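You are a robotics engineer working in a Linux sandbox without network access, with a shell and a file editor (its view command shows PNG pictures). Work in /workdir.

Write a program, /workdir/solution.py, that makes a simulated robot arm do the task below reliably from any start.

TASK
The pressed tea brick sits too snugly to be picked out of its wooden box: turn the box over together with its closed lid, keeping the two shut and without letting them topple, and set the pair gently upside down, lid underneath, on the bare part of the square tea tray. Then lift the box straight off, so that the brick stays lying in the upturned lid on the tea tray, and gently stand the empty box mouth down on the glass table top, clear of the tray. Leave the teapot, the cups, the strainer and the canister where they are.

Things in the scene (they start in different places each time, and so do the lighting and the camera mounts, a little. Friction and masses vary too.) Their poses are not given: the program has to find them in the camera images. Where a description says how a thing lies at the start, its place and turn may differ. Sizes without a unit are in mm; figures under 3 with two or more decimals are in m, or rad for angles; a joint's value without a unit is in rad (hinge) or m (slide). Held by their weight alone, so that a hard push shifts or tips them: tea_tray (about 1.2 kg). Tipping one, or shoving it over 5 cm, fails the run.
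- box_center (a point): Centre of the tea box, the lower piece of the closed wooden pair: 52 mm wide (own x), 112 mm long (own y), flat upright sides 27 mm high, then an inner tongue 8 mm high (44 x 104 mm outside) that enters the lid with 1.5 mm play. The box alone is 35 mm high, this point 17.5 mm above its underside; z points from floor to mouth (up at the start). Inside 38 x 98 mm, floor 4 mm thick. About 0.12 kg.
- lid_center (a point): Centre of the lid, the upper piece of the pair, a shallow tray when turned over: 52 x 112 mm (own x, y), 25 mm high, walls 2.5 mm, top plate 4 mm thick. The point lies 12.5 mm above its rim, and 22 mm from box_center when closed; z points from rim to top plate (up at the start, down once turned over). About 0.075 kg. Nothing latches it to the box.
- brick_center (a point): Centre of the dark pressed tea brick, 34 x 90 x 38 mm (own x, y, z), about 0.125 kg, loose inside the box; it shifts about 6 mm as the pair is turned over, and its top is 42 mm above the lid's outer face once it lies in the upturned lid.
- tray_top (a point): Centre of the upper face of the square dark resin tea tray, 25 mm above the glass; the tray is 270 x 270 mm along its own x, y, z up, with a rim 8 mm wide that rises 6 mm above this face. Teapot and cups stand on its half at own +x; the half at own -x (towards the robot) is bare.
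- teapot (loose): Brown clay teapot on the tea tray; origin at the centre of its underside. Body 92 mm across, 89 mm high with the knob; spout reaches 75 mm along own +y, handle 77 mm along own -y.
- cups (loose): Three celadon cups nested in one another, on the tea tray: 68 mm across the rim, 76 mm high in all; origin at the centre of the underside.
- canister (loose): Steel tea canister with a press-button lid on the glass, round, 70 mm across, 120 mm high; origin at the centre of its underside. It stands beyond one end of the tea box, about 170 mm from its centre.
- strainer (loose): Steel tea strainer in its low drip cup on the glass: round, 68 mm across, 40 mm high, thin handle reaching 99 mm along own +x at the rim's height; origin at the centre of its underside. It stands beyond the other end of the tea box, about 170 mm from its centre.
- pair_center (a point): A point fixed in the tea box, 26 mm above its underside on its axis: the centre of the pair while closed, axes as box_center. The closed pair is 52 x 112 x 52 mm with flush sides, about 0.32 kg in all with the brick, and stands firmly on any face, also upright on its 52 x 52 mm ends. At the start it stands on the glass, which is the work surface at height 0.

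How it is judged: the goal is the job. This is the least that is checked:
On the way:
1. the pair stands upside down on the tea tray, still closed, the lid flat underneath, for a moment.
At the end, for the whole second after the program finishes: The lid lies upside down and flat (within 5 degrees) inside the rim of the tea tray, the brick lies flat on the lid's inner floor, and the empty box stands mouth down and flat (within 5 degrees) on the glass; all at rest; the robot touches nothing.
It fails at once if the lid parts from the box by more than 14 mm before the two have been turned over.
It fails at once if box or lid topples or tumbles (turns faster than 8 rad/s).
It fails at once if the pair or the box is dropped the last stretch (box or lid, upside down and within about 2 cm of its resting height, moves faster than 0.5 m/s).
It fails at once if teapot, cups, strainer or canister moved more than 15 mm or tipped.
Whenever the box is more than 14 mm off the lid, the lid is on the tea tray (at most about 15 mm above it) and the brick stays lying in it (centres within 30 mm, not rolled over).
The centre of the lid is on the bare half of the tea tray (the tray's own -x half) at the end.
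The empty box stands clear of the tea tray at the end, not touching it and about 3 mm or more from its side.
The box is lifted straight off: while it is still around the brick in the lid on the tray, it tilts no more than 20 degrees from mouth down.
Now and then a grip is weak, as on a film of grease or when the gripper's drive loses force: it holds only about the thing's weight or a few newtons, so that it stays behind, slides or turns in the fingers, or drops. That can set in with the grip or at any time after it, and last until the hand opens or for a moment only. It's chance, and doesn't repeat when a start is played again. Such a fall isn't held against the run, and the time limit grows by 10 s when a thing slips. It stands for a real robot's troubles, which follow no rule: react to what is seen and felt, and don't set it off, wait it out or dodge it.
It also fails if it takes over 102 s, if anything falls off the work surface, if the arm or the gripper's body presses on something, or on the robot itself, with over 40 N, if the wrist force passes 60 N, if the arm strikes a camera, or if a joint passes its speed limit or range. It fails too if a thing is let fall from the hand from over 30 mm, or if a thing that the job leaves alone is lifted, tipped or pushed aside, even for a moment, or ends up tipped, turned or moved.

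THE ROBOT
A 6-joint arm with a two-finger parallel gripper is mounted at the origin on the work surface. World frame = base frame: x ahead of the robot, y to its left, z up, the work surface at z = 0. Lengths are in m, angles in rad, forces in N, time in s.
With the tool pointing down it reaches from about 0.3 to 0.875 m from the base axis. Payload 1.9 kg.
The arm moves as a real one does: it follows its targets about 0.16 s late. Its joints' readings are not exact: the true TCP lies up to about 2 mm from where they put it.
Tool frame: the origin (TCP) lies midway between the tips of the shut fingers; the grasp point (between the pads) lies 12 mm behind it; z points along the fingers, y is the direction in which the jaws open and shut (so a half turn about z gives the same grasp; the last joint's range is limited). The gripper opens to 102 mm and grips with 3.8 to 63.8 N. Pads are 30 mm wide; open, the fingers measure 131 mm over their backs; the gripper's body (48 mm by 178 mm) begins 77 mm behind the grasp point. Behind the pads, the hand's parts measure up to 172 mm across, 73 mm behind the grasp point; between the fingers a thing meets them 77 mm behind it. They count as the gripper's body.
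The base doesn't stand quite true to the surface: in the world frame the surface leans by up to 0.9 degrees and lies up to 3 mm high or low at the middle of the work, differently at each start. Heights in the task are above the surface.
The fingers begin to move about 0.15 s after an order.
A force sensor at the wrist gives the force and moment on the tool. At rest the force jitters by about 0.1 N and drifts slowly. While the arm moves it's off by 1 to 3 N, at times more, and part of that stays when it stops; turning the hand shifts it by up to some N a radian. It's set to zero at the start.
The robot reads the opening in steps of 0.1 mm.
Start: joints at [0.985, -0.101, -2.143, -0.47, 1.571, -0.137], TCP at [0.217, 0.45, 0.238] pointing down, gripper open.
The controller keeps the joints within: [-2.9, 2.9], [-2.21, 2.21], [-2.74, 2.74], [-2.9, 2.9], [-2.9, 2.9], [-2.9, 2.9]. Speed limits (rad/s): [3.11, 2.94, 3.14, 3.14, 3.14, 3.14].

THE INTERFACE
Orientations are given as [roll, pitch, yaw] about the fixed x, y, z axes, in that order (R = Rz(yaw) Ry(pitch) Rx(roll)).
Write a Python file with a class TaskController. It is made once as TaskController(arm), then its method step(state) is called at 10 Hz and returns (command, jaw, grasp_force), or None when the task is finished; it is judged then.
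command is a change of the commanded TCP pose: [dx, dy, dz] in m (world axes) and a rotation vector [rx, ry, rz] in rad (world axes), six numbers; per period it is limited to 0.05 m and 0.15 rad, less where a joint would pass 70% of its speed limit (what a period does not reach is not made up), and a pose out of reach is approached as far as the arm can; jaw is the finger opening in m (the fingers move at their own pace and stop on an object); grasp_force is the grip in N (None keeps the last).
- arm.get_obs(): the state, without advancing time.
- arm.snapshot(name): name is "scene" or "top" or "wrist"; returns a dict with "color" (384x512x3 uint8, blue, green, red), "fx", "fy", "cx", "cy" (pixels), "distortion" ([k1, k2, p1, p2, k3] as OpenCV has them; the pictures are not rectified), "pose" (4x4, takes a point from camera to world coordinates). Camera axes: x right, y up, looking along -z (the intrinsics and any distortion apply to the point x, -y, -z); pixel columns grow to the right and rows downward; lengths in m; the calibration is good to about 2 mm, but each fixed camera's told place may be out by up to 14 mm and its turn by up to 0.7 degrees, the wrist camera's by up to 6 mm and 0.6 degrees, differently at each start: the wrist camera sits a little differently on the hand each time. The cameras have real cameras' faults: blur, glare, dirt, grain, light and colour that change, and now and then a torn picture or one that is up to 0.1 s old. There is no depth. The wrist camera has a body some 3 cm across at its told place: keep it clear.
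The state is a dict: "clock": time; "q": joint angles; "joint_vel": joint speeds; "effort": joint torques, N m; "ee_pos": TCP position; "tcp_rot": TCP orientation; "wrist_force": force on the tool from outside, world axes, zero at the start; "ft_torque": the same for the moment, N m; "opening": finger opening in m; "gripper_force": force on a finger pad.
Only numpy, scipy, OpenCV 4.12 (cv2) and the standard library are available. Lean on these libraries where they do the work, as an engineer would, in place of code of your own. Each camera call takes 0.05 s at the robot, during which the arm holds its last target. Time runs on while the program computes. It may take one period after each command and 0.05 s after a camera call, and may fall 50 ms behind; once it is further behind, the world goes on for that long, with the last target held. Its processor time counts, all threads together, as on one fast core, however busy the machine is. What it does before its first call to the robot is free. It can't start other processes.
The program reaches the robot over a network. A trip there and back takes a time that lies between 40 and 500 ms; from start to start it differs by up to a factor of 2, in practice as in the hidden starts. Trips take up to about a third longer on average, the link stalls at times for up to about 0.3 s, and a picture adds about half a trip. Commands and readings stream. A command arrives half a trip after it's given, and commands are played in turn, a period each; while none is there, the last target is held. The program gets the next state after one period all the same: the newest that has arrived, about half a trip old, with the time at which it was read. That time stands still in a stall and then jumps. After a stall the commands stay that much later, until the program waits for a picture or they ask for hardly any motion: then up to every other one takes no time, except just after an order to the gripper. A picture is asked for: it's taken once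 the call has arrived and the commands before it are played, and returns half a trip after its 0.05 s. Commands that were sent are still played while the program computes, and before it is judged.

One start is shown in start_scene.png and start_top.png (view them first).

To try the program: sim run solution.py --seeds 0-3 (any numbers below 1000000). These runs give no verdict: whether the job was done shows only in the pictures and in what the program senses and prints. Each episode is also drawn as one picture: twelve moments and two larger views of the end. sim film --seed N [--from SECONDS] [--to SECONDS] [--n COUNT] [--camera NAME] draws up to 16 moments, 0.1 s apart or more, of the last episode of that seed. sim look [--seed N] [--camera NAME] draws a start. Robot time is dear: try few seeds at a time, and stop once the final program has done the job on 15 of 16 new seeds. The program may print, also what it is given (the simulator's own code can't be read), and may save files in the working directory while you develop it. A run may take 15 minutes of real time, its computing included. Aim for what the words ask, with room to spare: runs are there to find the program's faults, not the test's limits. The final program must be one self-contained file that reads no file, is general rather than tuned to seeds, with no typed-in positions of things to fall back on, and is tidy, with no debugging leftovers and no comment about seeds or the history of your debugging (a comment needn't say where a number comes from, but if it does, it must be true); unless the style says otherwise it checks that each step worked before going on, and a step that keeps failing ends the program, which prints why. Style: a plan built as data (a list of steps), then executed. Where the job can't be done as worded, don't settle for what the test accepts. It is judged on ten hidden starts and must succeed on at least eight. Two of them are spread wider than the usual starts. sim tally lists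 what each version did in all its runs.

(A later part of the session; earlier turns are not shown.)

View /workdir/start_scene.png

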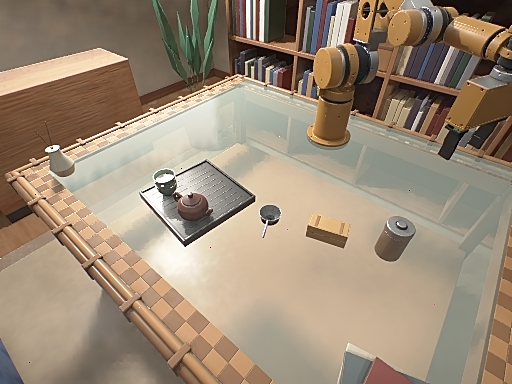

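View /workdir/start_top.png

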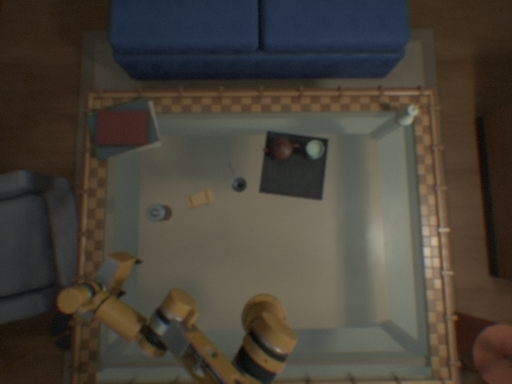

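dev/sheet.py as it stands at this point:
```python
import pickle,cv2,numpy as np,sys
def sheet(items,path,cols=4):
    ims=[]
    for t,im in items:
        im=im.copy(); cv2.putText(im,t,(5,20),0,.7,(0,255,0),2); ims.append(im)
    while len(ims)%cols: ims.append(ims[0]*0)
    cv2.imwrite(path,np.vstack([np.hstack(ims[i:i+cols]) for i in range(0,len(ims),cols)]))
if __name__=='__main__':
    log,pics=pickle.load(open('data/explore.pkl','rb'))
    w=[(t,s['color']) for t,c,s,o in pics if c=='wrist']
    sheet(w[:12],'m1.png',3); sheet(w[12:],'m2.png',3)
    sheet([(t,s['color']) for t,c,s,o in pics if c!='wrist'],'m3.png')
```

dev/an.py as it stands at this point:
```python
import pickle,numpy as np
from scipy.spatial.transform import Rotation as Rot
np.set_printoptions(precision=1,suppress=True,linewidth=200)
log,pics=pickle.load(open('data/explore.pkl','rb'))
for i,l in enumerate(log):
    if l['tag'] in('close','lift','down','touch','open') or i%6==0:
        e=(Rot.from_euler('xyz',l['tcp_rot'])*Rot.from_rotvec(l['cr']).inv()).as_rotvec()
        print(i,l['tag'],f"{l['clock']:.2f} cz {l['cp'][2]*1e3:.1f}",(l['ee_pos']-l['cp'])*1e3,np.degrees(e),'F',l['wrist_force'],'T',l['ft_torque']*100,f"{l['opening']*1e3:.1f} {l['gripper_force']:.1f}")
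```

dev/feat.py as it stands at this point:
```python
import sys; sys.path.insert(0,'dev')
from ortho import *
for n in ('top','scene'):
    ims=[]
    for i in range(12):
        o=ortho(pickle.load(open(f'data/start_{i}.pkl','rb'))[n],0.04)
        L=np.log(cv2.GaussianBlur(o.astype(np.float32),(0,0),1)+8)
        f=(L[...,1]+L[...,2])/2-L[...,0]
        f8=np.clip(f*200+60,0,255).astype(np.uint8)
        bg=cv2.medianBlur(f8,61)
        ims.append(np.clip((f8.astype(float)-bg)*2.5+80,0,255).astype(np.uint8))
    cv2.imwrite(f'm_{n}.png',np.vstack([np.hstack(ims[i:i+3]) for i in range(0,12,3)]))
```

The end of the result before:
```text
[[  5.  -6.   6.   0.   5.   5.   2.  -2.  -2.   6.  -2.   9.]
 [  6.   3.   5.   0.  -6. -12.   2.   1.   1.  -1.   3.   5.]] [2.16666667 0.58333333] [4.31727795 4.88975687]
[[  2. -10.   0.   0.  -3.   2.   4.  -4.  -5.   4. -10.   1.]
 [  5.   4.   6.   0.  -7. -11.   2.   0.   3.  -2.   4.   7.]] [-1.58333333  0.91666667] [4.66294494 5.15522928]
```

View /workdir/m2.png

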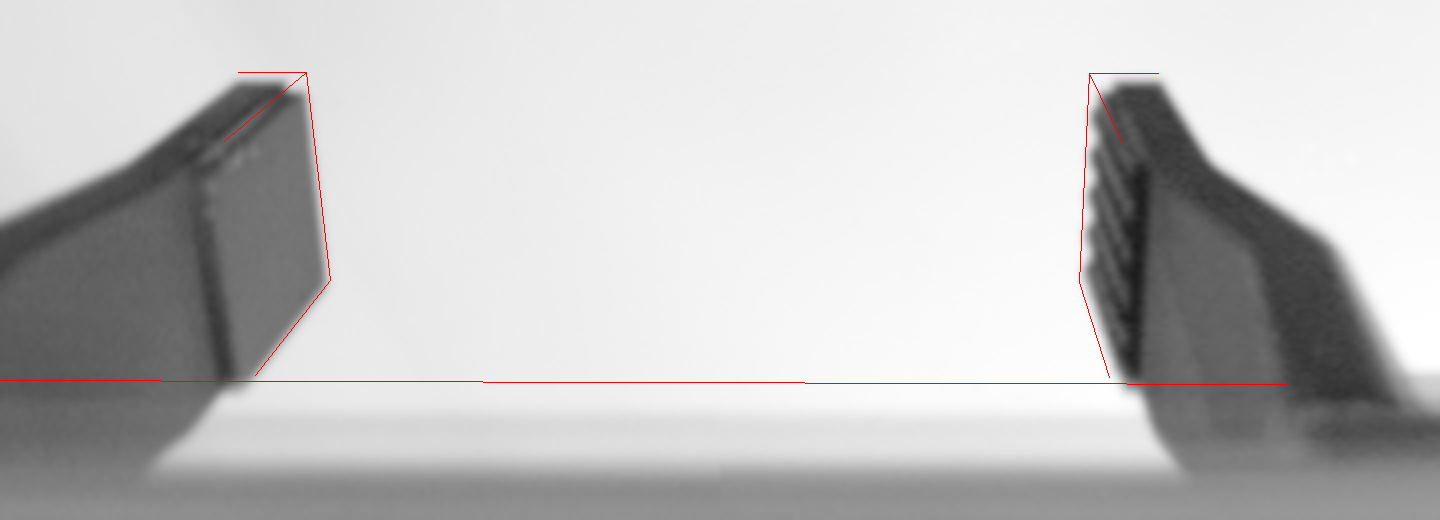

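```bash
cd /workdir; mkdir -p src; cat > src/a_geometry.py <<'E'
"""Turn the closed tea box over onto the tea tray, then lift the box off the brick.

The pair is turned over in two quarter turns about the jaws' axis, with a regrip while it stands on
its end. It is kept a few millimetres above whatever lies below, and it crosses the tray's rim
standing on end, so that box and lid stay together if a grip fails.

make_plan() builds the list of steps from the state of the world and TaskController executes it.
When a step's check fails, the piece is put down and looked at, and a new plan is made.

A pose is (x, y, z, heading, pitch): a turn by heading about the vertical, then by pitch about the
own y axis. A piece has x along its length and z towards the lid, so its pitch is 0 at the start, 90
degrees on end and 180 degrees turned over. The hand has its origin at the grasp point, x towards
the wrist camera, y along the jaws' travel and z towards the wrist.
"""
from collections import Counter, deque, namedtuple
from dataclasses import dataclass, field
from itertools import product

import cv2
import numpy as np
from scipy.ndimage import uniform_filter1d
from scipy.optimize import least_squares
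from scipy.spatial.transform import Rotation

cv2.setNumThreads(1)

# ---------------------------------------------------------------------------------------- things

LID_UP, ON_END, LID_DOWN = 0.0, np.pi / 2, np.pi
WIDTH = 0.052
Piece = namedtuple("Piece", "name length height tongue weight")
PAIR = Piece("pair", 0.112, 0.052, 0.0, 3.1)
BOX = Piece("box", 0.112, 0.035, 0.008, 1.2)
LID = Piece("lid", 0.112, 0.025, 0.0, 0.7)
BRICK_TOP = 0.042                       # above the tray, when it lies in the lid
TRAY_HALF, TRAY_FACE, RIM_WIDTH, RIM_HEIGHT = 0.135, 0.025, 0.008, 0.006
TRAY_HEIGHT = TRAY_FACE + RIM_HEIGHT
NEIGHBOUR_DISTANCE = 0.170              # of canister and strainer from the pair
Round = namedtuple("Round", "radius height keep_out")
CANISTER = Round(0.035, 0.120, 0.040)
STRAINER = Round(0.034, 0.040, 0.099)
TEAPOT = Round(0.046, 0.089, 0.050)
CUPS = Round(0.034, 0.076, 0.038)
TEAPOT_SPOUT = 0.077

# ----------------------------------------------------------------------------------------- robot

PERIOD = 0.1
SHOULDER_HEIGHT, SIDE_OFFSET, UPPER_ARM, FOREARM, WRIST_LINK = 0.287, 0.0683, 0.3561, 0.3591, 0.2112
HAND_LENGTH = 0.228                     # from the grasp point to the last two joints' crossing
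JOINT_LIMITS = np.array([2.9, 2.21, 2.74, 2.9, 2.9, 2.9])
FINGERTIP, PAD_HALF, PALM, PALM_HALF, FULL_OPENING = 0.012, 0.015, 0.073, 0.024, 0.102
HAND_TO_TOOL = np.array([[1, 0, 0, 0], [0, -1, 0, 0], [0, 0, -1, -FINGERTIP], [0, 0, 0, 1.0]])
HAND_BALLS = np.array(                  # x, y, z, radius: fingers, body, wrist and camera
    [(x, y, z, 0.006) for x, y, z in product((-0.01, 0.01), (-0.046, 0.046), (-0.006, 0.02, 0.05))]
    + [(x, y, z, 0.008) for x, y, z in product((-0.018, 0.018), np.linspace(-0.083, 0.083, 7), (0.079, 0.11, 0.15))]
    + [(0, 0, z, 0.05) for z in (0.19, 0.24, 0.28)]
    + [(0.074, -0.022, 0.158, 0.022)])


class Trouble(Exception):
    """A step's check failed; another try may work."""


class Hopeless(Exception):
    """The job cannot be carried on."""


# -------------------------------------------------------------------------------------- geometry

def wrap(angle, about=0.0):
    """The same direction within half a turn of `about`."""
    return (angle - about + np.pi) % (2 * np.pi) + about - np.pi


def direction(heading):
    return np.stack([np.cos(heading), np.sin(heading)], -1)


def azimuth(pose):
    return np.arctan2(pose[..., 1], pose[..., 0])


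def rigid(rotation, position):
    matrix = np.zeros(np.shape(position)[:-1] + (4, 4))
    matrix[..., :3, :3], matrix[..., :3, 3], matrix[..., 3, 3] = rotation, position, 1
    return matrix


def frame(pose):
    """The 4x4 matrix of each pose."""
    pose = np.asarray(pose, float)
    ch, sh, cp, sp = np.cos(pose[..., 3]), np.sin(pose[..., 3]), np.cos(pose[..., 4]), np.sin(pose[..., 4])
    rows = np.stack([ch * cp, -sh, ch * sp, sh * cp, ch, sh * sp, -sp, 0 * sp, cp], -1)
    return rigid(rows.reshape(pose.shape[:-1] + (3, 3)), pose[..., :3])


def pose_of(matrix, near):
    """The pose of a matrix without its roll, with angles near those of the pose `near`."""
    heading = np.arctan2(-matrix[0, 1], matrix[1, 1])
    pitch = np.arctan2(-matrix[2, 0], matrix[2, 2])
    return np.r_[matrix[:3, 3], wrap(heading, near[3]), wrap(pitch, near[4])]


def transform(matrix, points):
    return points @ np.swapaxes(matrix[..., :3, :3], -1, -2) + matrix[..., None, :3, 3]


def offset(pose, along=0.0, up=0.0, pitch=0.0):
    """Each pose shifted along its own x and z and pitched."""
    moved = np.array(pose, float)
    moved[..., :3] = transform(frame(pose), np.array([[along, 0, up]]))[..., 0, :]
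    moved[..., 4] += pitch
    return moved


def offset_between(pose, other):
    """The arguments of offset() that lead from `pose` to `other`."""
    along, _, up = transform(np.linalg.inv(frame(pose)), other[None, :3])[0]
    return along, up, other[4] - pose[4]


def raised(pose, height):
    return pose + [0, 0, height, 0, 0]


def half_extent(piece, pitch):
    """Half the length and half the height of a pitched piece, measured level and upright."""
    cos, sin = np.abs(np.cos(pitch)), np.abs(np.sin(pitch))
    return (piece.length * cos + piece.height * sin) / 2, (piece.length * sin + piece.height * cos) / 2


def rectangle_gaps(piece, pose, centre, half):
    """How far a piece's footprint is outside, and how far inside, the rectangle at pose `centre`."""
    shift, turn = pose[..., :2] - centre[:2], pose[..., 3] - centre[3]
    distance = np.abs(shift @ direction(centre[3] + np.array([0, np.pi / 2])).T)
    slant = np.abs(direction(turn))
    extent = half_extent(piece, pose[..., 4])[0][..., None] * slant + WIDTH / 2 * slant[..., ::-1]
    return (distance - extent - half).max(-1), (half - distance - extent).min(-1)


def solve_arm(hand):
    """Joint angles for each hand pose, and the places of the two ends of the wrist link."""
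    axes = frame(hand)
    wrist = hand[..., :3] + HAND_LENGTH * axes[..., :3, 2]
    reach = np.sqrt(np.maximum((wrist[..., :2] ** 2).sum(-1) - SIDE_OFFSET ** 2, 1e-6))
    q1 = azimuth(wrist) - np.arctan2(SIDE_OFFSET, reach)
    turn, pitch = hand[..., 3] - q1, hand[..., 4]
    q5 = np.arccos(np.sin(turn) * np.sin(pitch))
    slope = np.arctan2(np.cos(pitch), -np.cos(turn) * np.sin(pitch))
    q6 = -wrap(np.arctan2(np.sin(turn) * np.cos(pitch), np.cos(turn)), turn)
    out, up = reach - WRIST_LINK * np.sin(slope), wrist[..., 2] - WRIST_LINK * np.cos(slope) - SHOULDER_HEIGHT
    bend = np.arccos(np.clip((out ** 2 + up ** 2 - UPPER_ARM ** 2 - FOREARM ** 2) / (2 * UPPER_ARM * FOREARM), -1, 1))
    q2 = np.arctan2(out, up) - np.arctan2(FOREARM * np.sin(bend), UPPER_ARM + FOREARM * np.cos(bend))
    link = WRIST_LINK * np.stack([np.cos(q1) * np.sin(slope), np.sin(q1) * np.sin(slope), np.cos(slope)], -1)
    return np.stack([q1, q2, -bend, slope - q2 - bend, q5, q6], -1), wrist, wrist - link


E
cat > src/b_vision.py <<'E'
# ---------------------------------------------------------------------------------------- vision

# Weights on the logarithms of blue, green and red that tell a thing from its surroundings.
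WOODEN, DARK, REDDISH, PALE = np.float32([[-1, 0.5, 0.5], [-0.1, -0.1, -0.1], [0, -1, 1], [0, 0.5, -0.3]])
Fit = namedtuple("Fit", "matrix support")


class View:
    """A rectified picture and the camera that took it. `hand` is (matrix, opening) for the wrist's."""

    def __init__(self, shot, correction=np.eye(4), hand=None):
        self.intrinsics = np.array([[shot["fx"], 0, shot["cx"]], [0, shot["fy"], shot["cy"]], [0, 0, 1]])
        self.camera = correction @ shot["pose"] @ np.diag([1.0, -1, -1, 1])
        self.eye = self.camera[:3, 3]
        self.projection = self.intrinsics @ np.linalg.inv(self.camera)[:3]
        self.hand = hand
        image = cv2.undistort(cv2.medianBlur(shot["color"], 3), self.intrinsics, np.asarray(shot["distortion"]))
        self.image = cv2.GaussianBlur(image.astype(np.float32), (0, 0), 0.7) + 8

    def project(self, points):
        scaled = points @ self.projection[:, :3].T + self.projection[:, 3]
        return scaled[..., :2] / scaled[..., 2:]

    def locate(self, pixel, height):
        """The point at `height` that is seen at a pixel."""
        ray = self.camera[:3, :3] @ np.linalg.solve(self.intrinsics, [*pixel, 1])
        return self.eye + ray * (height - self.eye[2]) / ray[2]

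    def sample(self, pixels):
        return cv2.remap(self.image, pixels.astype(np.float32), None, cv2.INTER_LINEAR, borderMode=cv2.BORDER_REPLICATE)

    def shows(self, points):
        """Which points are within the picture and not behind the hand."""
        pixels = self.project(points)
        seen = ((pixels > 4) & (pixels < np.array(self.image.shape[1::-1]) - 5)).all(-1)
        if self.hand is not None:
            matrix, opening = self.hand
            local = transform(np.linalg.inv(matrix), np.vstack([self.eye, points]))
            eye, rays = local[0], local[1:] - local[0]
            seen &= eye[0] + rays[:, 0] * (PALM - eye[2]) / rays[:, 2] > PALM_HALF
            for side, depth in product((-1, 1), (0.004, 0.015)):
                share = (side * (opening / 2 + depth) - eye[1]) / rays[:, 1]
                x, _, z = (eye + share[:, None] * rays).T
                seen &= ~((share > 0) & (share < 1) & (x < PAD_HALF + 0.003) & (z > -FINGERTIP - 0.005))
        return seen

    def features(self, colour):
        """Per pixel: the edge direction as a doubled angle, whatever its contrast, and the colour."""
        logarithm = np.log(self.image)
        dx, dy = (cv2.Sobel(logarithm, -1, *order, scale=1 / 8) for order in ((1, 0), (0, 1)))
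        xx, yy, xy = (cv2.transform(a * b, np.ones((1, 3))) for a, b in ((dx, dx), (dy, dy), (dx, dy)))
        strength = xx + yy + 3 * np.median((xx + yy)[::4, ::4]) + 2e-4
        return cv2.GaussianBlur(cv2.merge([(xx - yy) / strength, 2 * xy / strength, logarithm @ colour]), (0, 0), 1.0)


def corners(piece):
    """The corners of a piece's flat sides in its own frame."""
    return np.array(list(product((-piece.length / 2, piece.length / 2), (-WIDTH / 2, WIDTH / 2),
                                 (-piece.height / 2, piece.height / 2 - piece.tongue))))


TRAY_CORNERS = np.array(list(product((-TRAY_HALF, TRAY_HALF), (-TRAY_HALF, TRAY_HALF), (-TRAY_HEIGHT, 0))))


def drum(*rings):
    """Points of a round body from (radius, height) rings."""
    circle = direction(np.linspace(0, 2 * np.pi, 32, endpoint=False))
    return np.vstack([np.c_[radius * circle, np.full(len(circle), height)] for radius, height in rings])


def search(view, features, shape, pose, radius, allowed=None):
    """Slide a convex shape's silhouette over the picture, within `radius` of `pose`.

    Returns the best score and its pose. `allowed` may restrict the places, given as rows of (x, y).
    """
    centre = view.project(pose[:3])
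    hull = cv2.convexHull((view.project(transform(frame(pose), shape)) - centre).astype(np.float32))
    half = int(np.abs(hull).max()) + 9
    mask = cv2.fillConvexPoly(np.zeros((2 * half + 1,) * 2, np.uint8), ((hull + half) * 16).astype(np.int32),
                              255, cv2.LINE_AA, 4).astype(np.float32) / 255
    soft = cv2.GaussianBlur(mask, (0, 0), 1.0)
    dx, dy = cv2.Sobel(soft, -1, 1, 0), cv2.Sobel(soft, -1, 0, 1)
    band = mask - cv2.GaussianBlur(mask, (0, 0), 4.0)
    edge = (dx * dx + dy * dy).sum()
    template = cv2.merge([(dx * dx - dy * dy) / edge, 2 * dx * dy / edge, 4 * band / np.abs(band).sum()])

    reach = int(radius * view.intrinsics[0, 0] / np.linalg.norm(pose[:3] - view.eye)) + 1
    size = np.array(features.shape[1::-1])
    low = np.clip(centre.round().astype(int) - reach, 0, size - 1)
    high = np.clip(centre.round().astype(int) + reach + 1, low + 1, size)
    window = cv2.getRectSubPix(features, tuple(map(int, high - low + 2 * half)), tuple((low + high - 1) / 2)) \
        if False else cv2.copyMakeBorder(features, *[half] * 4, cv2.BORDER_REPLICATE)[low[1]:high[1] + 2 * half, low[0]:high[0] + 2 * half]
    scores = cv2.matchTemplate(window, template, cv2.TM_CCORR)
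    pixels = np.stack(np.meshgrid(*map(np.arange, low, high)), -1).reshape(-1, 1, 2).astype(float)
    plane = view.projection @ np.array([[1, 0, 0], [0, 1, 0], [0, 0, pose[2]], [0, 0, 1]])
    places = cv2.perspectiveTransform(pixels, np.linalg.inv(plane))[:, 0]
    valid = np.linalg.norm(places - pose[:2], axis=1) < radius
    scores = np.where(valid if allowed is None else valid & allowed(places), scores.ravel(), -np.inf)
    best = scores.argmax()
    return scores[best], np.r_[places[best], pose[2:]]


def best_of(results):
    return max(results, key=lambda result: result[0])


def cuboid_edges(view, matrix, points):
    """The edges of a cuboid that face the camera: (start, end, a point inside or None for a crease)."""
    eye = transform(np.linalg.inv(matrix), view.eye[None])[0]
    bounds = np.array([points.min(0), points.max(0)])
    facing = np.array([eye < bounds[0], eye > bounds[1]])
    edges = []
    for axis, first, second in product(range(3), (0, 1), (0, 1)):
        b, c = (axis + 1) % 3, (axis + 2) % 3
        if facing[first, b] or facing[second, c]:
            ends = bounds.copy()
            ends[:, b], ends[:, c] = bounds[first, b], bounds[second, c]
            edges.append((*ends, None if facing[first, b] and facing[second, c] else bounds.mean(0)))
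    return edges


def edge_samples(view, matrix, edges, masked):
    """Points along the edges, with their outward normals in the picture and 1 on the outline, else 0."""
    parts = []
    for start, end, inside in edges:
        a, b = view.project(transform(matrix, np.array([start, end])))
        length = np.linalg.norm(b - a)
        count = int(min(length / 5, 30))
        if count < 1:
            continue
        normal = np.array([a[1] - b[1], b[0] - a[0]]) / length
        if inside is not None:
            normal *= np.sign(normal @ (a - view.project(transform(matrix, inside[None]))[0]))
        points = np.linspace(start, end, count + 2)[1:-1]
        parts.append(np.c_[points, np.tile([*normal, inside is not None], (count, 1))])
    rows = np.vstack(parts)
    if masked:
        rows = rows[view.shows(transform(matrix, rows[:, :3]))]
    return rows[:, :3], rows[:, 3:5], rows[:, 5]


def find_edges(view, pixels, normals, outline, colour, reach):
    """For each pixel, the distance along its normal to the likeliest edge, and whether that is distinct."""
    steps = np.arange(-reach - 1, reach + 1.01, 0.5)
    line = pixels[:, None] + steps[:, None] * normals[:, None]
    along = normals[:, None, ::-1] * [1, -1]
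    profile = np.mean([view.sample(line + shift * along) for shift in (-2, 0, 2)], 0)
    drop = np.log(profile[:, :-4] / profile[:, 4:])
    contrast = np.linalg.norm(profile[:, :-4] - profile[:, 4:], axis=-1) / profile.mean((1, 2))[:, None]
    likelihood = contrast * np.exp(outline[:, None] * np.tanh(drop @ colour / 0.06))
    index = (likelihood * np.exp(-0.5 * (steps[2:-2] / reach) ** 2)).argmax(1)
    near = np.abs(np.arange(contrast.shape[1]) - index[:, None]) <= 3
    weights = near * np.maximum(contrast - 0.6 * (contrast * near).max(1, keepdims=True), 0) + 1e-9
    return weights @ steps[2:-2] / weights.sum(1), likelihood[np.arange(len(index)), index] > 0.07


def fit_edges(view, start, edges_of, colour, spread, reaches=(8, 4, 3), masked=True):
    """Move a body until its edges lie on the picture's.

    `spread` is the expected error of `start` along and about its own axes. The support is the share
    of the edges that was found where the result puts them.
    """
    def moved(change):
        return start @ rigid(Rotation.from_rotvec(change[3:] * spread[3:]).as_matrix(), change[:3] * spread[:3])

    def misses(change):
        return ((view.project(transform(moved(change), points)) - targets) * normals).sum(1)

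    spread, change = np.asarray(spread), np.zeros(6)
    for reach in reaches:
        matrix = moved(change)
        points, normals, outline = edge_samples(view, matrix, edges_of(matrix), masked)
        if len(points) < 12:
            return Fit(start, 0.0)
        pixels = view.project(transform(matrix, points))
        distance, distinct = find_edges(view, pixels, normals, outline, colour, reach)
        targets = pixels + distance[:, None] * normals
        change = least_squares(lambda x: np.r_[misses(x) * distinct, np.repeat(x, 16) * reach / 6], change,
                               loss="cauchy", f_scale=reach / 4, max_nfev=8, ftol=1e-3).x
    return Fit(moved(change), float(np.mean(distinct & (np.abs(misses(change)) < 1.2))))


def fit_cuboid(view, start, points, colour, spread, **options):
    return fit_edges(view, start, lambda matrix: cuboid_edges(view, matrix, points), colour, spread, **options)


def finger_edges():
    """The outline of the wide-open fingertips as the wrist camera sees it, in the hand's frame."""
    face, back, tip = FULL_OPENING / 2 + 0.0005, FULL_OPENING / 2 + 0.009, -FINGERTIP
    lines = [((PAD_HALF, face + 0.002, tip), (PAD_HALF, back, tip)), ((PAD_HALF, face, tip), (-PAD_HALF, face, tip)),
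             ((-PAD_HALF, face, tip), (-PAD_HALF, face, -tip)), ((PAD_HALF, back, tip), (PAD_HALF, back, -tip))]
    return [tuple(np.array([*line, (0, face + 0.004, 0)]) * [1, side, 1]) for line in lines for side in (-1, 1)]


def calibrate_wrist(view):
    """The wrist camera's mounting error, as a motion in the hand's frame, from where the fingers appear."""
    hand = view.hand[0]
    starts = (hand @ frame([x, y, 0, 0, 0]) for x, y in product((-0.003, 0.003), repeat=2))
    fit = max((fit_edges(view, start, lambda _: finger_edges(), DARK, [0.004] * 3 + [0.005] * 3,
                         reaches=(10, 5, 3), masked=False) for start in starts), key=lambda fit: fit.support)
    return Fit(np.linalg.inv(fit.matrix) @ hand, fit.support)


E
cat > dev/build.sh <<'E'
cd /workdir; cat src/[a-z]_*.py > solution.py
E
sh dev/build.sh; cat > dev/t1.py <<'E'
import sys,time,pickle; sys.path[:0]=['.','dev']
from solution import *
from sheet import sheet
np.set_printoptions(precision=2,suppress=True,linewidth=200)
def handm(st): return rigid(Rotation.from_euler('xyz',st['tcp_rot']).as_matrix(),st['ee_pos'])@np.linalg.inv(HAND_TO_TOOL)
def draw(view,M,edges,im=None,col=(0,0,255),k=1):
    im=np.clip(view.image-8,0,255).astype(np.uint8) if im is None else im
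    for a,b,_ in edges:
        p=view.project(transform(M,np.array([a,b])))*k+(k-1)/2; cv2.line(im,(p[0]*16).astype(int),(p[1]*16).astype(int),col,1,cv2.LINE_AA,4)
    return im
if __name__=='__main__':
  log,pics=pickle.load(open('data/explore.pkl','rb'))
  Q=np.array([l['q'] for l in log]); H=np.array([pose_of(handm(l),np.zeros(5)) for l in log]); print('ik',np.abs(solve_arm(H)[0]-Q).max(0)*100)
  out=[];C=[]
  for i in range(12):
    d=pickle.load(open(f'data/start_{i}.pkl','rb')); h=handm(d['state']); t=time.process_time()
    v=View(d['wrist'],hand=(h,.102)); f=calibrate_wrist(v); c=np.r_[f.matrix[:3,3]*1e3,np.degrees(Rotation.from_matrix(f.matrix[:3,:3]).as_rotvec())];C.append(c)
    print(i,c,f.support,time.process_time()-t)
    im=cv2.resize(np.clip(v.image,0,255).astype(np.uint8),None,fx=2,fy=2)
    out.append((str(i),draw(v,h@np.linalg.inv(f.matrix),finger_edges(),im,k=2)[400:640,120:760]))
  print(np.mean(C,0),np.std(C,0)); sheet(out,'m1.png',3)
E
python3 dev/t1.py
```

View /workdir/m1.png

```text
ik [0.09 0.64 0.54 1.25 0.22 0.24]
0 [ 2.74  1.98 -2.47 -0.05 -0.   -0.07] 0.9772727272727273 0.07345274800000001
1 [ 1.96 -3.79 -1.3  -0.04 -0.   -0.04] 1.0 0.07392480400000001
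2 [ 3.5   1.21  0.95  0.05 -0.01  0.06] 0.9772727272727273 0.0670862630000002
3 [-0.73  0.38 -3.23 -0.01 -0.01  0.01] 0.9777777777777777 0.06214189800000014
4 [-1.45  0.39  4.02 -0.03  0.   -0.06] 0.975609756097561 0.0649083370000001
5 [-5.    1.77  2.02  0.03 -0.01  0.07] 0.975609756097561 0.07715328999999982
6 [-0.14  2.09 -4.74 -0.02 -0.   -0.02] 1.0 0.07125203800000013
7 [ 0.03 -1.17 -1.7  -0.03 -0.   -0.04] 1.0 0.0697222609999999
8 [ 0.69 -1.66 -1.1   0.03 -0.01  0.08] 0.9318181818181818 0.06577241999999961
9 [-0.81  2.78 -1.52 -0.01 -0.    0.  ] 1.0 0.07224078099999964
10 [ 2.91 -3.6   2.2  -0.03  0.   -0.05] 1.0 0.0716420560000004
11 [ 4.09  2.38  1.94  0.04 -0.01  0.06] 1.0 0.06974126199999997
[ 0.65  0.23 -0.41 -0.01 -0.    0.  ] [2.46 2.19 2.5  0.03 0.   0.06]
```

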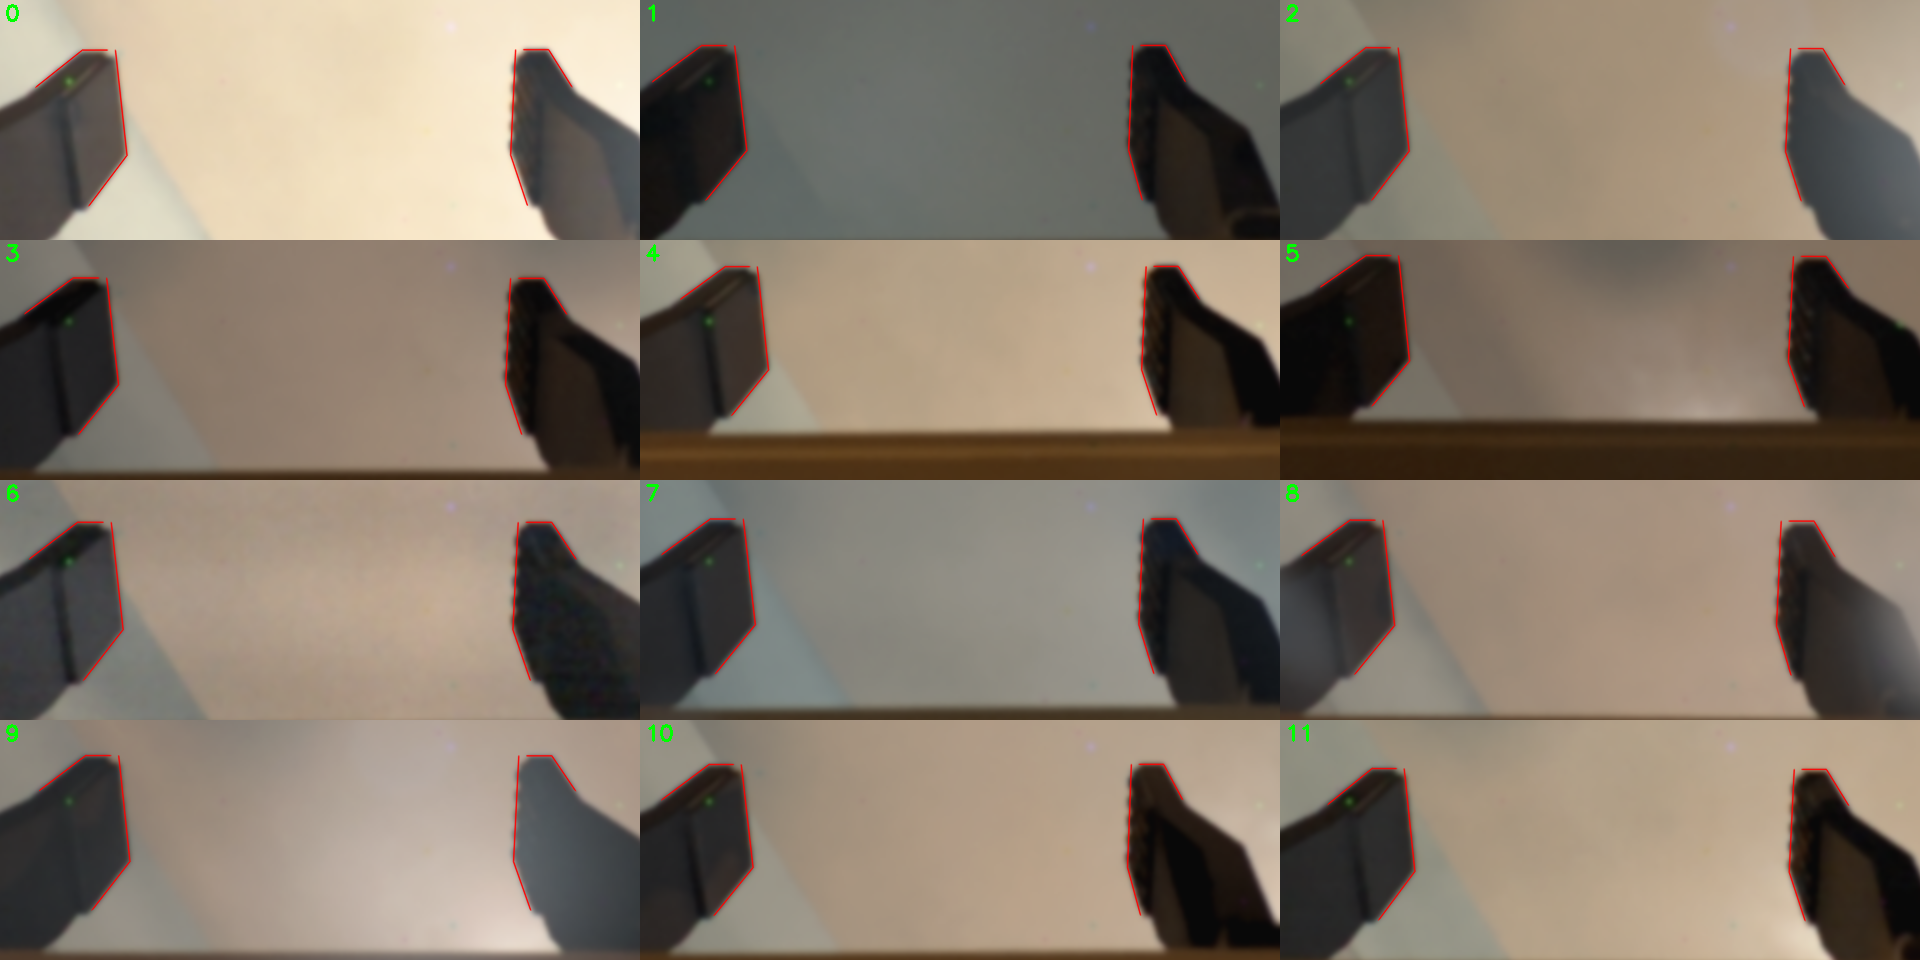

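```bash
cd /workdir; python3 - <<'E'
s=open('src/b_vision.py').read()
old=s[s.index("    window = cv2.getRectSubPix"):s.index("    scores = cv2.matchTemplate")]
s=s.replace(old,"""    padded = cv2.copyMakeBorder(features, *[half] * 4, cv2.BORDER_REPLICATE)
    window = padded[low[1]:high[1] + 2 * half, low[0]:high[0] + 2 * half]
""")
old=s[s.index("        change = least_squares"):s.index("    return Fit(moved(change)")]
s=s.replace(old,"""        change = least_squares(lambda x: np.r_[np.arctan(misses(x) * 4 / reach) * distinct, 2 * x], change,
                               max_nfev=8, ftol=1e-3).x
""")
s+='''def on_table(places):
    """Which places lie on the part of the glass where the arm can work."""
    distance = np.linalg.norm(places[..., :2], axis=-1)
    return (distance > 0.33) & (distance < 0.88) & (np.abs(azimuth(places)) < 0.95) & (places[..., 0] < 0.82)


def sweep(view, features, shape, pose, radius, turns, allowed=None):
    """search() at several turns from the pose's heading."""
    return best_of(search(view, features, shape, pose + [0, 0, 0, turn, 0], radius, allowed) for turn in turns)


def spot_tray(view):
    """The tray's rough pose in the picture from above. Its origin is level with the top of the rim."""
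    features = view.features(DARK)
    middle = np.array([0.55, 0, TRAY_HEIGHT, 0, 0])
    _, pose = sweep(view, features, TRAY_CORNERS, middle, 0.55, np.radians(np.arange(-40, 50, 10)), on_table)
    return sweep(view, features, TRAY_CORNERS, pose, 0.03, np.radians(np.arange(-6, 7, 2)))[1]


def spot_pair(top, scene, tray):
    """Rough poses at which the pair may lie, the likeliest first."""
    def free(places):
        local = (places - tray[:2]) @ direction(tray[3] + np.array([0, np.pi / 2])).T
        allowed = on_table(places) & (np.abs(local).max(1) > TRAY_HALF + WIDTH / 2)
        for _, pose in found:
            allowed &= np.linalg.norm(places - pose[:2], axis=1) > PAIR.length / 2
        return allowed

    found, shape = [], corners(PAIR)
    above, aslant = top.features(WOODEN), scene.features(WOODEN)
    middle = np.array([0.55, 0, PAIR.height / 2, 0, LID_UP])
    for _ in range(3):
        _, pose = sweep(top, above, shape, middle, 0.55, np.radians(np.arange(0, 180, 20)), free)
        score, pose = sweep(top, above, shape, pose, 0.02, np.radians(np.arange(-12, 13, 4)))
        found.append((score + search(scene, aslant, shape, pose, 0.04)[0], pose))
    return [pose for _, pose in sorted(found, key=lambda result: -result[0])]


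'''
open('src/b_vision.py','w').write(s)
E
sh dev/build.sh; cat > dev/t2.py <<'E'
import sys; sys.path[:0]=['.','dev']
from t1 import *
import solution
out=[]
for i in range(12):
    d=pickle.load(open(f'data/start_{i}.pkl','rb')); t=time.process_time()
    top,sc=View(d['top']),View(d['scene']); tr=spot_tray(top); t1=time.process_time()-t; P=spot_pair(top,sc,tr); t2=time.process_time()-t
    ft,fs=top.features(WOODEN),sc.features(WOODEN)
    print(i,tr,P[0],round(t1,2),round(t2,2),np.array([[search(top,ft,corners(PAIR),p,.01)[0],search(sc,fs,corners(PAIR),p,.04)[0]] for p in P]).ravel())
    im=draw(top,frame(tr),cuboid_edges(top,frame(tr),TRAY_CORNERS))
    for p,c in zip(P,((0,255,0),(255,0,0),(255,0,0))): draw(top,frame(p),cuboid_edges(top,frame(p),corners(PAIR)),im,c)
    out.append((str(i),im[60:300,60:460]))
sheet(out,'m1.png',4)
E
python3 dev/t2.py
```

View /workdir/m1.png

```text
0 [0.6  0.23 0.03 0.07 0.  ] [ 0.64 -0.25  0.03  1.12  0.  ] 0.32 1.53 [0.82 0.33 0.45 0.22 0.32 0.26]
1 [ 0.45 -0.19  0.03 -0.03  0.  ] [0.64 0.23 0.03 2.16 0.  ] 0.29 1.49 [0.98 0.92 0.41 0.25 0.32 0.13]
2 [ 0.63  0.24  0.03 -0.14  0.  ] [ 0.65 -0.22  0.03  1.33  0.  ] 0.28 1.41 [0.71 0.8  0.34 0.23 0.24 0.3 ]
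3 [ 0.47 -0.19  0.03 -0.1   0.  ] [0.68 0.12 0.03 1.54 0.  ] 0.22 1.25 [0.6  0.86 0.36 0.26 0.36 0.22]
4 [ 0.6   0.23  0.03 -0.1   0.  ] [ 0.61 -0.3   0.03  1.47  0.  ] 0.25 1.29 [0.88 0.74 0.29 0.24 0.35 0.09]
5 [ 0.53 -0.27  0.03 -0.14  0.  ] [0.56 0.12 0.03 1.19 0.  ] 0.22 1.19 [0.62 0.77 0.47 0.28 0.52 0.22]
6 [ 0.59  0.15  0.03 -0.03  0.  ] [ 0.67 -0.27  0.03  1.61  0.  ] 0.21 1.07 [0.76 0.78 0.34 0.37 0.27 0.4 ]
7 [ 0.55 -0.34  0.03  0.1   0.  ] [0.51 0.26 0.03 1.33 0.  ] 0.23 1.1 [0.56 0.89 0.44 0.28 0.46 0.23]
8 [ 0.62  0.23  0.03 -0.03  0.  ] [ 0.52 -0.32  0.03  1.54  0.  ] 0.21 1.18 [0.73 0.99 0.31 0.31 0.31 0.31]
9 [ 0.55 -0.28  0.03  0.1   0.  ] [0.7  0.15 0.03 1.4  0.  ] 0.23 1.24 [0.7  0.87 0.39 0.24 0.33 0.13]
10 [0.51 0.12 0.03 0.1  0.  ] [ 0.63 -0.31  0.03  1.05  0.  ] 0.25 1.15 [0.9  0.79 0.35 0.29 0.3  0.33]
11 [ 0.6   0.15  0.03 -0.1   0.  ] [ 0.62 -0.26  0.03  1.05  0.  ] 0.22 1.16 [0.55 0.61 0.36 0.29 0.4  0.14]
```

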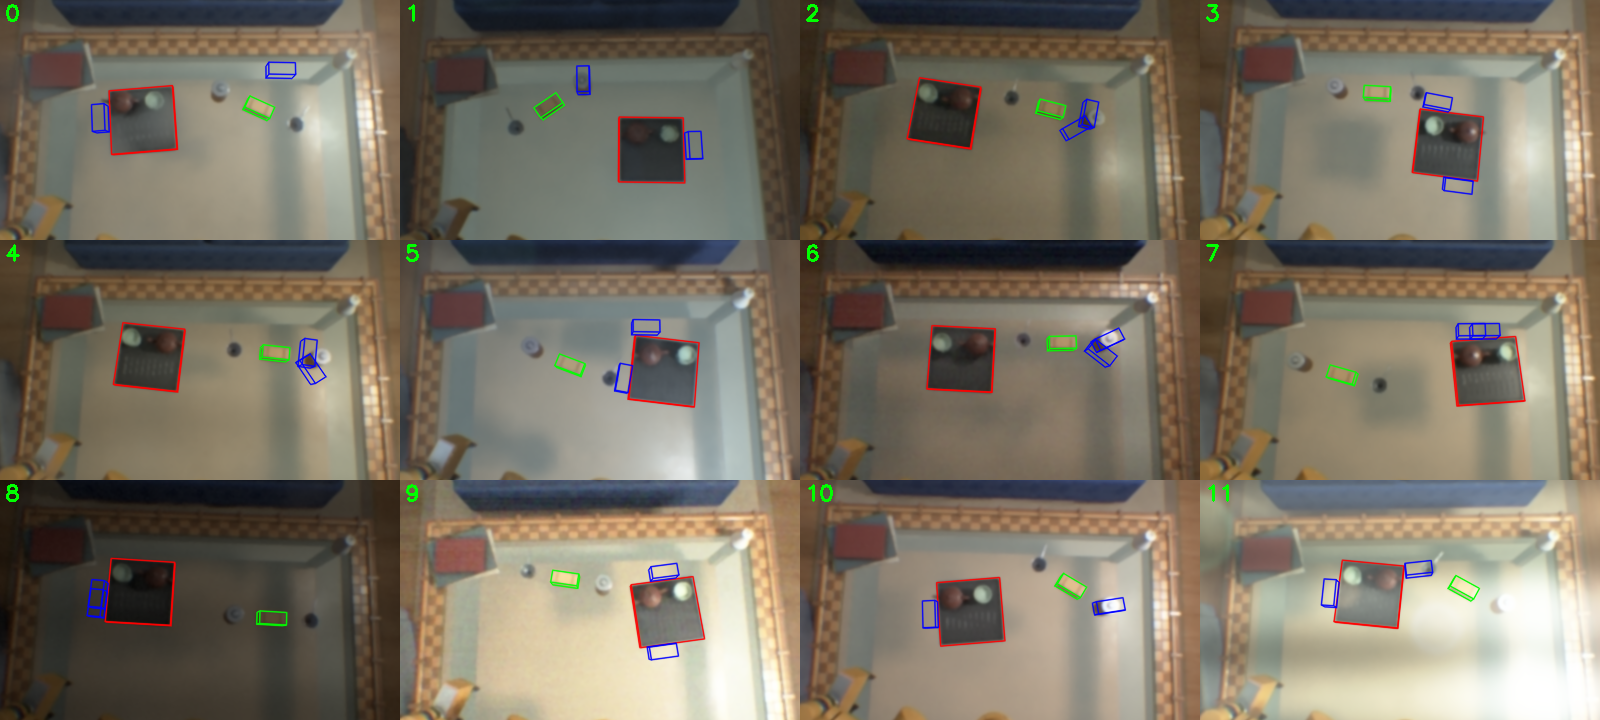

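```bash
cd /workdir; python3 - <<'E'
s=open('src/b_vision.py').read()
s=s.replace("> TRAY_HALF + WIDTH / 2)","> TRAY_HALF + WIDTH)")
s+='''def fit_tray(view, rough):
    """The tray's pose from close by."""
    _, pose = sweep(view, view.features(DARK), TRAY_CORNERS, rough, 0.05, np.radians([-3, 0, 3]))
    return fit_cuboid(view, frame(pose), TRAY_CORNERS, DARK, [0.01, 0.01, 0.008, 0.008, 0.008, 0.05])


def spot_tea_set(view, tray):
    """The places of teapot and cups on the tray."""
    middle = offset(tray, along=TRAY_HALF / 2, up=-RIM_HEIGHT)
    pot = drum((0.7 * TEAPOT.radius, 0.005), (TEAPOT.radius, 0.035), (0.7 * TEAPOT.radius, 0.065))
    cups = drum((0.5 * CUPS.radius, 0), (CUPS.radius, 0.035), (CUPS.radius, CUPS.height))
    return [search(view, view.features(colour), shape, middle, 0.11)[1] for shape, colour in ((pot, REDDISH), (cups, PALE))]


def spot_neighbours(views, pair):
    """The places of canister and strainer; the last view is the one they are measured in."""
    canister = drum((CANISTER.radius, 0), (CANISTER.radius, CANISTER.height - 0.006))
    strainer = drum((0.75 * STRAINER.radius, 0), (STRAINER.radius, STRAINER.height))
    ends = [offset(pair, along=side * NEIGHBOUR_DISTANCE, up=-PAIR.height / 2) for side in (1, -1)]
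    scores = np.zeros(2)
    for view in views:
        features = view.features(0 * DARK)
        found = [[search(view, features, shape, end, 0.04) for shape, end in zip((canister, strainer), order)]
                 for order in (ends, ends[::-1])]
        scores += [tall[0] + low[0] for tall, low in found]
    return [pose for _, pose in found[scores.argmax()]], abs(scores[0] - scores[1])


def fit_resting(view, piece, pose, radius, turns, tilt=0.01):
    """Find a piece that rests within `radius` of `pose` at about its height."""
    _, pose = sweep(view, view.features(WOODEN), corners(piece), pose, radius, np.radians(turns))
    level = frame(pose * [1, 1, 1, 1, 0])
    turned = frame([0, 0, 0, 0, pose[4]])
    spread = [0.01, 0.01, 0.003 + 0.05 * tilt, tilt, tilt, 0.1]
    fit = fit_cuboid(view, level, transform(turned, corners(piece)), WOODEN, spread)
    return Fit(fit.matrix @ turned, fit.support)


def fit_held(view, piece, pose):
    """Find a piece between the pads, where it can only have slid and pitched from `pose`."""
    def fit(start):
        return fit_cuboid(view, frame(start), corners(piece), WOODEN, [0.01, 0.001, 0.01, 0.01, 0.15, 0.01])

    unmoved = fit(pose)
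    if unmoved.support > 0.7:
        return unmoved
    slid = max((fit(pose + [0, 0, -drop, 0, pitch]) for drop, pitch in product((0.006, 0.016, 0.03), (-0.35, 0, 0.35))),
               key=lambda result: result.support)
    return slid if slid.support > unmoved.support + 0.15 else unmoved


def top_patch(view, piece, pose, along, across):
    """The mean colour of a patch of a lying piece's upper face, taken at both ends and both sides."""
    upper = np.sign(np.cos(pose[4])) * piece.height / 2
    points = np.array(list(product(np.linspace(*along, 5), np.linspace(*across, 5), [upper])))
    points = transform(frame(pose), np.vstack([points * [x, y, 1] for x, y in product((-1, 1), repeat=2)]))
    return np.median(np.log(view.sample(view.project(points)[None])[0]), axis=0)


def shows_stripes(view, pose):
    """Whether the pair's upper face is the lid's, which has a dark stripe across each end."""
    stripes, inward, outward = (top_patch(view, PAIR, pose, along, (0.003, 0.015)).mean()
                                for along in ((0.034, 0.039), (0.022, 0.028), (0.044, 0.047)))
    return (inward + outward) / 2 - stripes


def shows_brick(view, pose):
    """How much darker the middle of the upper face is than wood would be."""
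    return 0


'''
open('src/b_vision.py','w').write(s)
E
sh dev/build.sh; cat > dev/t3.py <<'E'
import sys; sys.path[:0]=['.','dev']
from t1 import *
d=pickle.load(open(f'data/start_3.pkl','rb')); cal=calibrate_wrist(View(d['wrist'],hand=(handm(d['state']),.102))).matrix
log,pics=pickle.load(open('data/explore.pkl','rb'))
W=[(t,s,o) for t,c,s,o in pics if c=='wrist']
def mk(s,o): h=handm(o); return View(s,h@cal@np.linalg.inv(h),(h,o['opening']))
def fm(p): return np.r_[p[:3]*1e3,np.degrees(p[3:])]
pose=np.array([.68,.12,.026,1.54,0]); out=[]; g=None
for k,(t,s,o) in enumerate(W[:20]):
    t0=time.process_time(); v=mk(s,o); hand=pose_of(v.hand[0],[0,0,0,1.5,0]); 
    held=o['opening']<.055
    if held and g is not None: pose=offset(hand,*g)
    if held: f=fit_held(v,PAIR,pose)
    else: f=fit_resting(v,PAIR,pose,.03 if k==0 else .01,[-4,0,4] if k==0 else [0])
    p=pose_of(f.matrix,pose); print(t,fm(p),fm(p-pose),round(f.support,2),np.array(offset_between(hand,p))*[1e3,1e3,57.3],round(time.process_time()-t0,2), round(float(shows_stripes(v,p)),2))
    if not held: g=None; pose=p
    elif g is None: g=offset_between(hand,p)
    if k==0: print(spot_neighbours([View(d['scene']),v],p))
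    im=draw(v,f.matrix,cuboid_edges(v,f.matrix,corners(PAIR)))
    pts,_,_=edge_samples(v,f.matrix,cuboid_edges(v,f.matrix,corners(PAIR)),True)
    for u in v.project(transform(f.matrix,pts)): im[int(u[1]+.5),int(u[0]+.5)]=(0,255,0)
    out.append((t,im[60:340,60:380]))
sheet(out,'m1.png',5)
E
python3 dev/t3.py
```

View /workdir/m1.png

```text
high [680.22 122.05  25.52  90.45  -0.29] [ 0.22  2.05 -0.48  2.21 -0.29] 0.96 [   4.17 -205.26   -0.2 ] 0.08 0.19
([array([ 0.69,  0.29,  0.  ,  1.58, -0.  ]), array([ 0.69, -0.07, -0.  ,  1.58, -0.  ])], np.float64(0.23839056491851807))
low [679.99 122.65  23.98  90.03  -0.53] [-0.23  0.6  -1.54 -0.42 -0.24] 0.97 [   5.13 -107.46   -0.44] 0.05 0.2
pre [678.32 125.5   21.68  90.28  -0.22] [-1.67  2.85 -2.3   0.25  0.31] 0.83 [  -1.14 -111.85   44.85] 0.05 0.15
at [679.4  124.58  24.47  90.74  -0.01] [ 1.08 -0.92  2.78  0.46  0.2 ] 1.0 [ 0.78 -9.58 45.07] 0.06 0.21
closed [682.65 126.35  24.22  90.88   2.67] [ 3.25  1.77 -0.25  0.13  2.68] 0.99 [  1.81 -10.83  47.76] 0.03 0.22
lifted [682.84 125.67  36.49  90.75   2.26] [-0.35 -0.65  0.5   0.76 -0.42] 0.99 [  1.71 -10.01  47.34] 0.02 0.22
mid [479.73 154.72  68.28  90.52  28.85] [-0.47 -0.17 -0.18  0.57 -1.62] 0.97 [  1.6  -10.95  46.14] 0.02 0.2
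stand [479.67 143.01  61.96  90.22  91.1 ] [-0.63 -0.93  0.19  0.23 -1.56] 1.0 [  1.02 -11.35  46.21] 0.02 -0.07
touch [481.41 143.09  52.8   90.33  91.21] [-0.58 -0.91  0.06  0.22 -1.57] 1.0 [  1.13 -11.42  46.19] 0.02 -0.09
open [480.92 139.89  53.58  90.41  92.89] [-1.07 -4.11  0.85  0.3   0.12] 0.95 [ -3.29 -11.55  47.97] 0.06 0.0
swing [480.81 141.18  51.19  90.87  93.36] [-0.1   1.29 -2.4   0.46  0.47] 0.94 [ -9.57 -18.34  93.44] 0.06 0.09
at2 [479.91 142.61  50.08  91.45  93.54] [-0.9   1.43 -1.11  0.58  0.17] 0.85 [ -7.57  -6.05 138.62] 0.05 0.15
closed2 [479.67 145.56  51.43  91.25  90.42] [-0.24  2.95  1.35 -0.2  -3.12] 0.97 [ -4.24  -7.3  135.51] 0.02 0.03
overtray [ 395.09 -181.83   93.21   90.44   89.76] [-0.2   0.47  0.78  0.43 -0.66] 0.95 [ -3.35  -7.08 134.85] 0.02 0.01
over [ 395.12 -193.43   64.75   90.6   179.85] [-0.34 -0.31 -0.41  0.63 -0.57] 0.91 [ -4.17  -7.81 134.94] 0.02 0.2
touch [ 395.48 -193.46   47.4    90.31  181.31] [-0.47  0.23  1.01  0.37  0.57] 0.96 [ -4.8   -6.43 136.08] 0.02 -0.04
open [ 393.16 -195.94   45.04   88.27  181.5 ] [-2.78 -2.26 -1.36 -1.66  0.76] 0.86 [ -7.35  -8.67 136.59] 0.05 -0.04
above [ 395.14 -195.11   44.1    91.08  181.91] [ 1.97  0.83 -0.93  2.81  0.41] 0.98 [ -11.09 -101.63  182.02] 0.04 -0.0
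closed3 [ 395.33 -193.44   45.18   90.45  179.75] [ 0.2   1.67  1.08 -0.63 -2.16] 0.99 [ -8.79 -16.93 179.85] 0.02 0.03
off [ 394.57 -193.37   50.84   90.27  180.39] [ -0.59   0.03 -48.12   0.27   0.65] 0.85 [ -8.83 -65.06 180.49] 0.15 0.0
```

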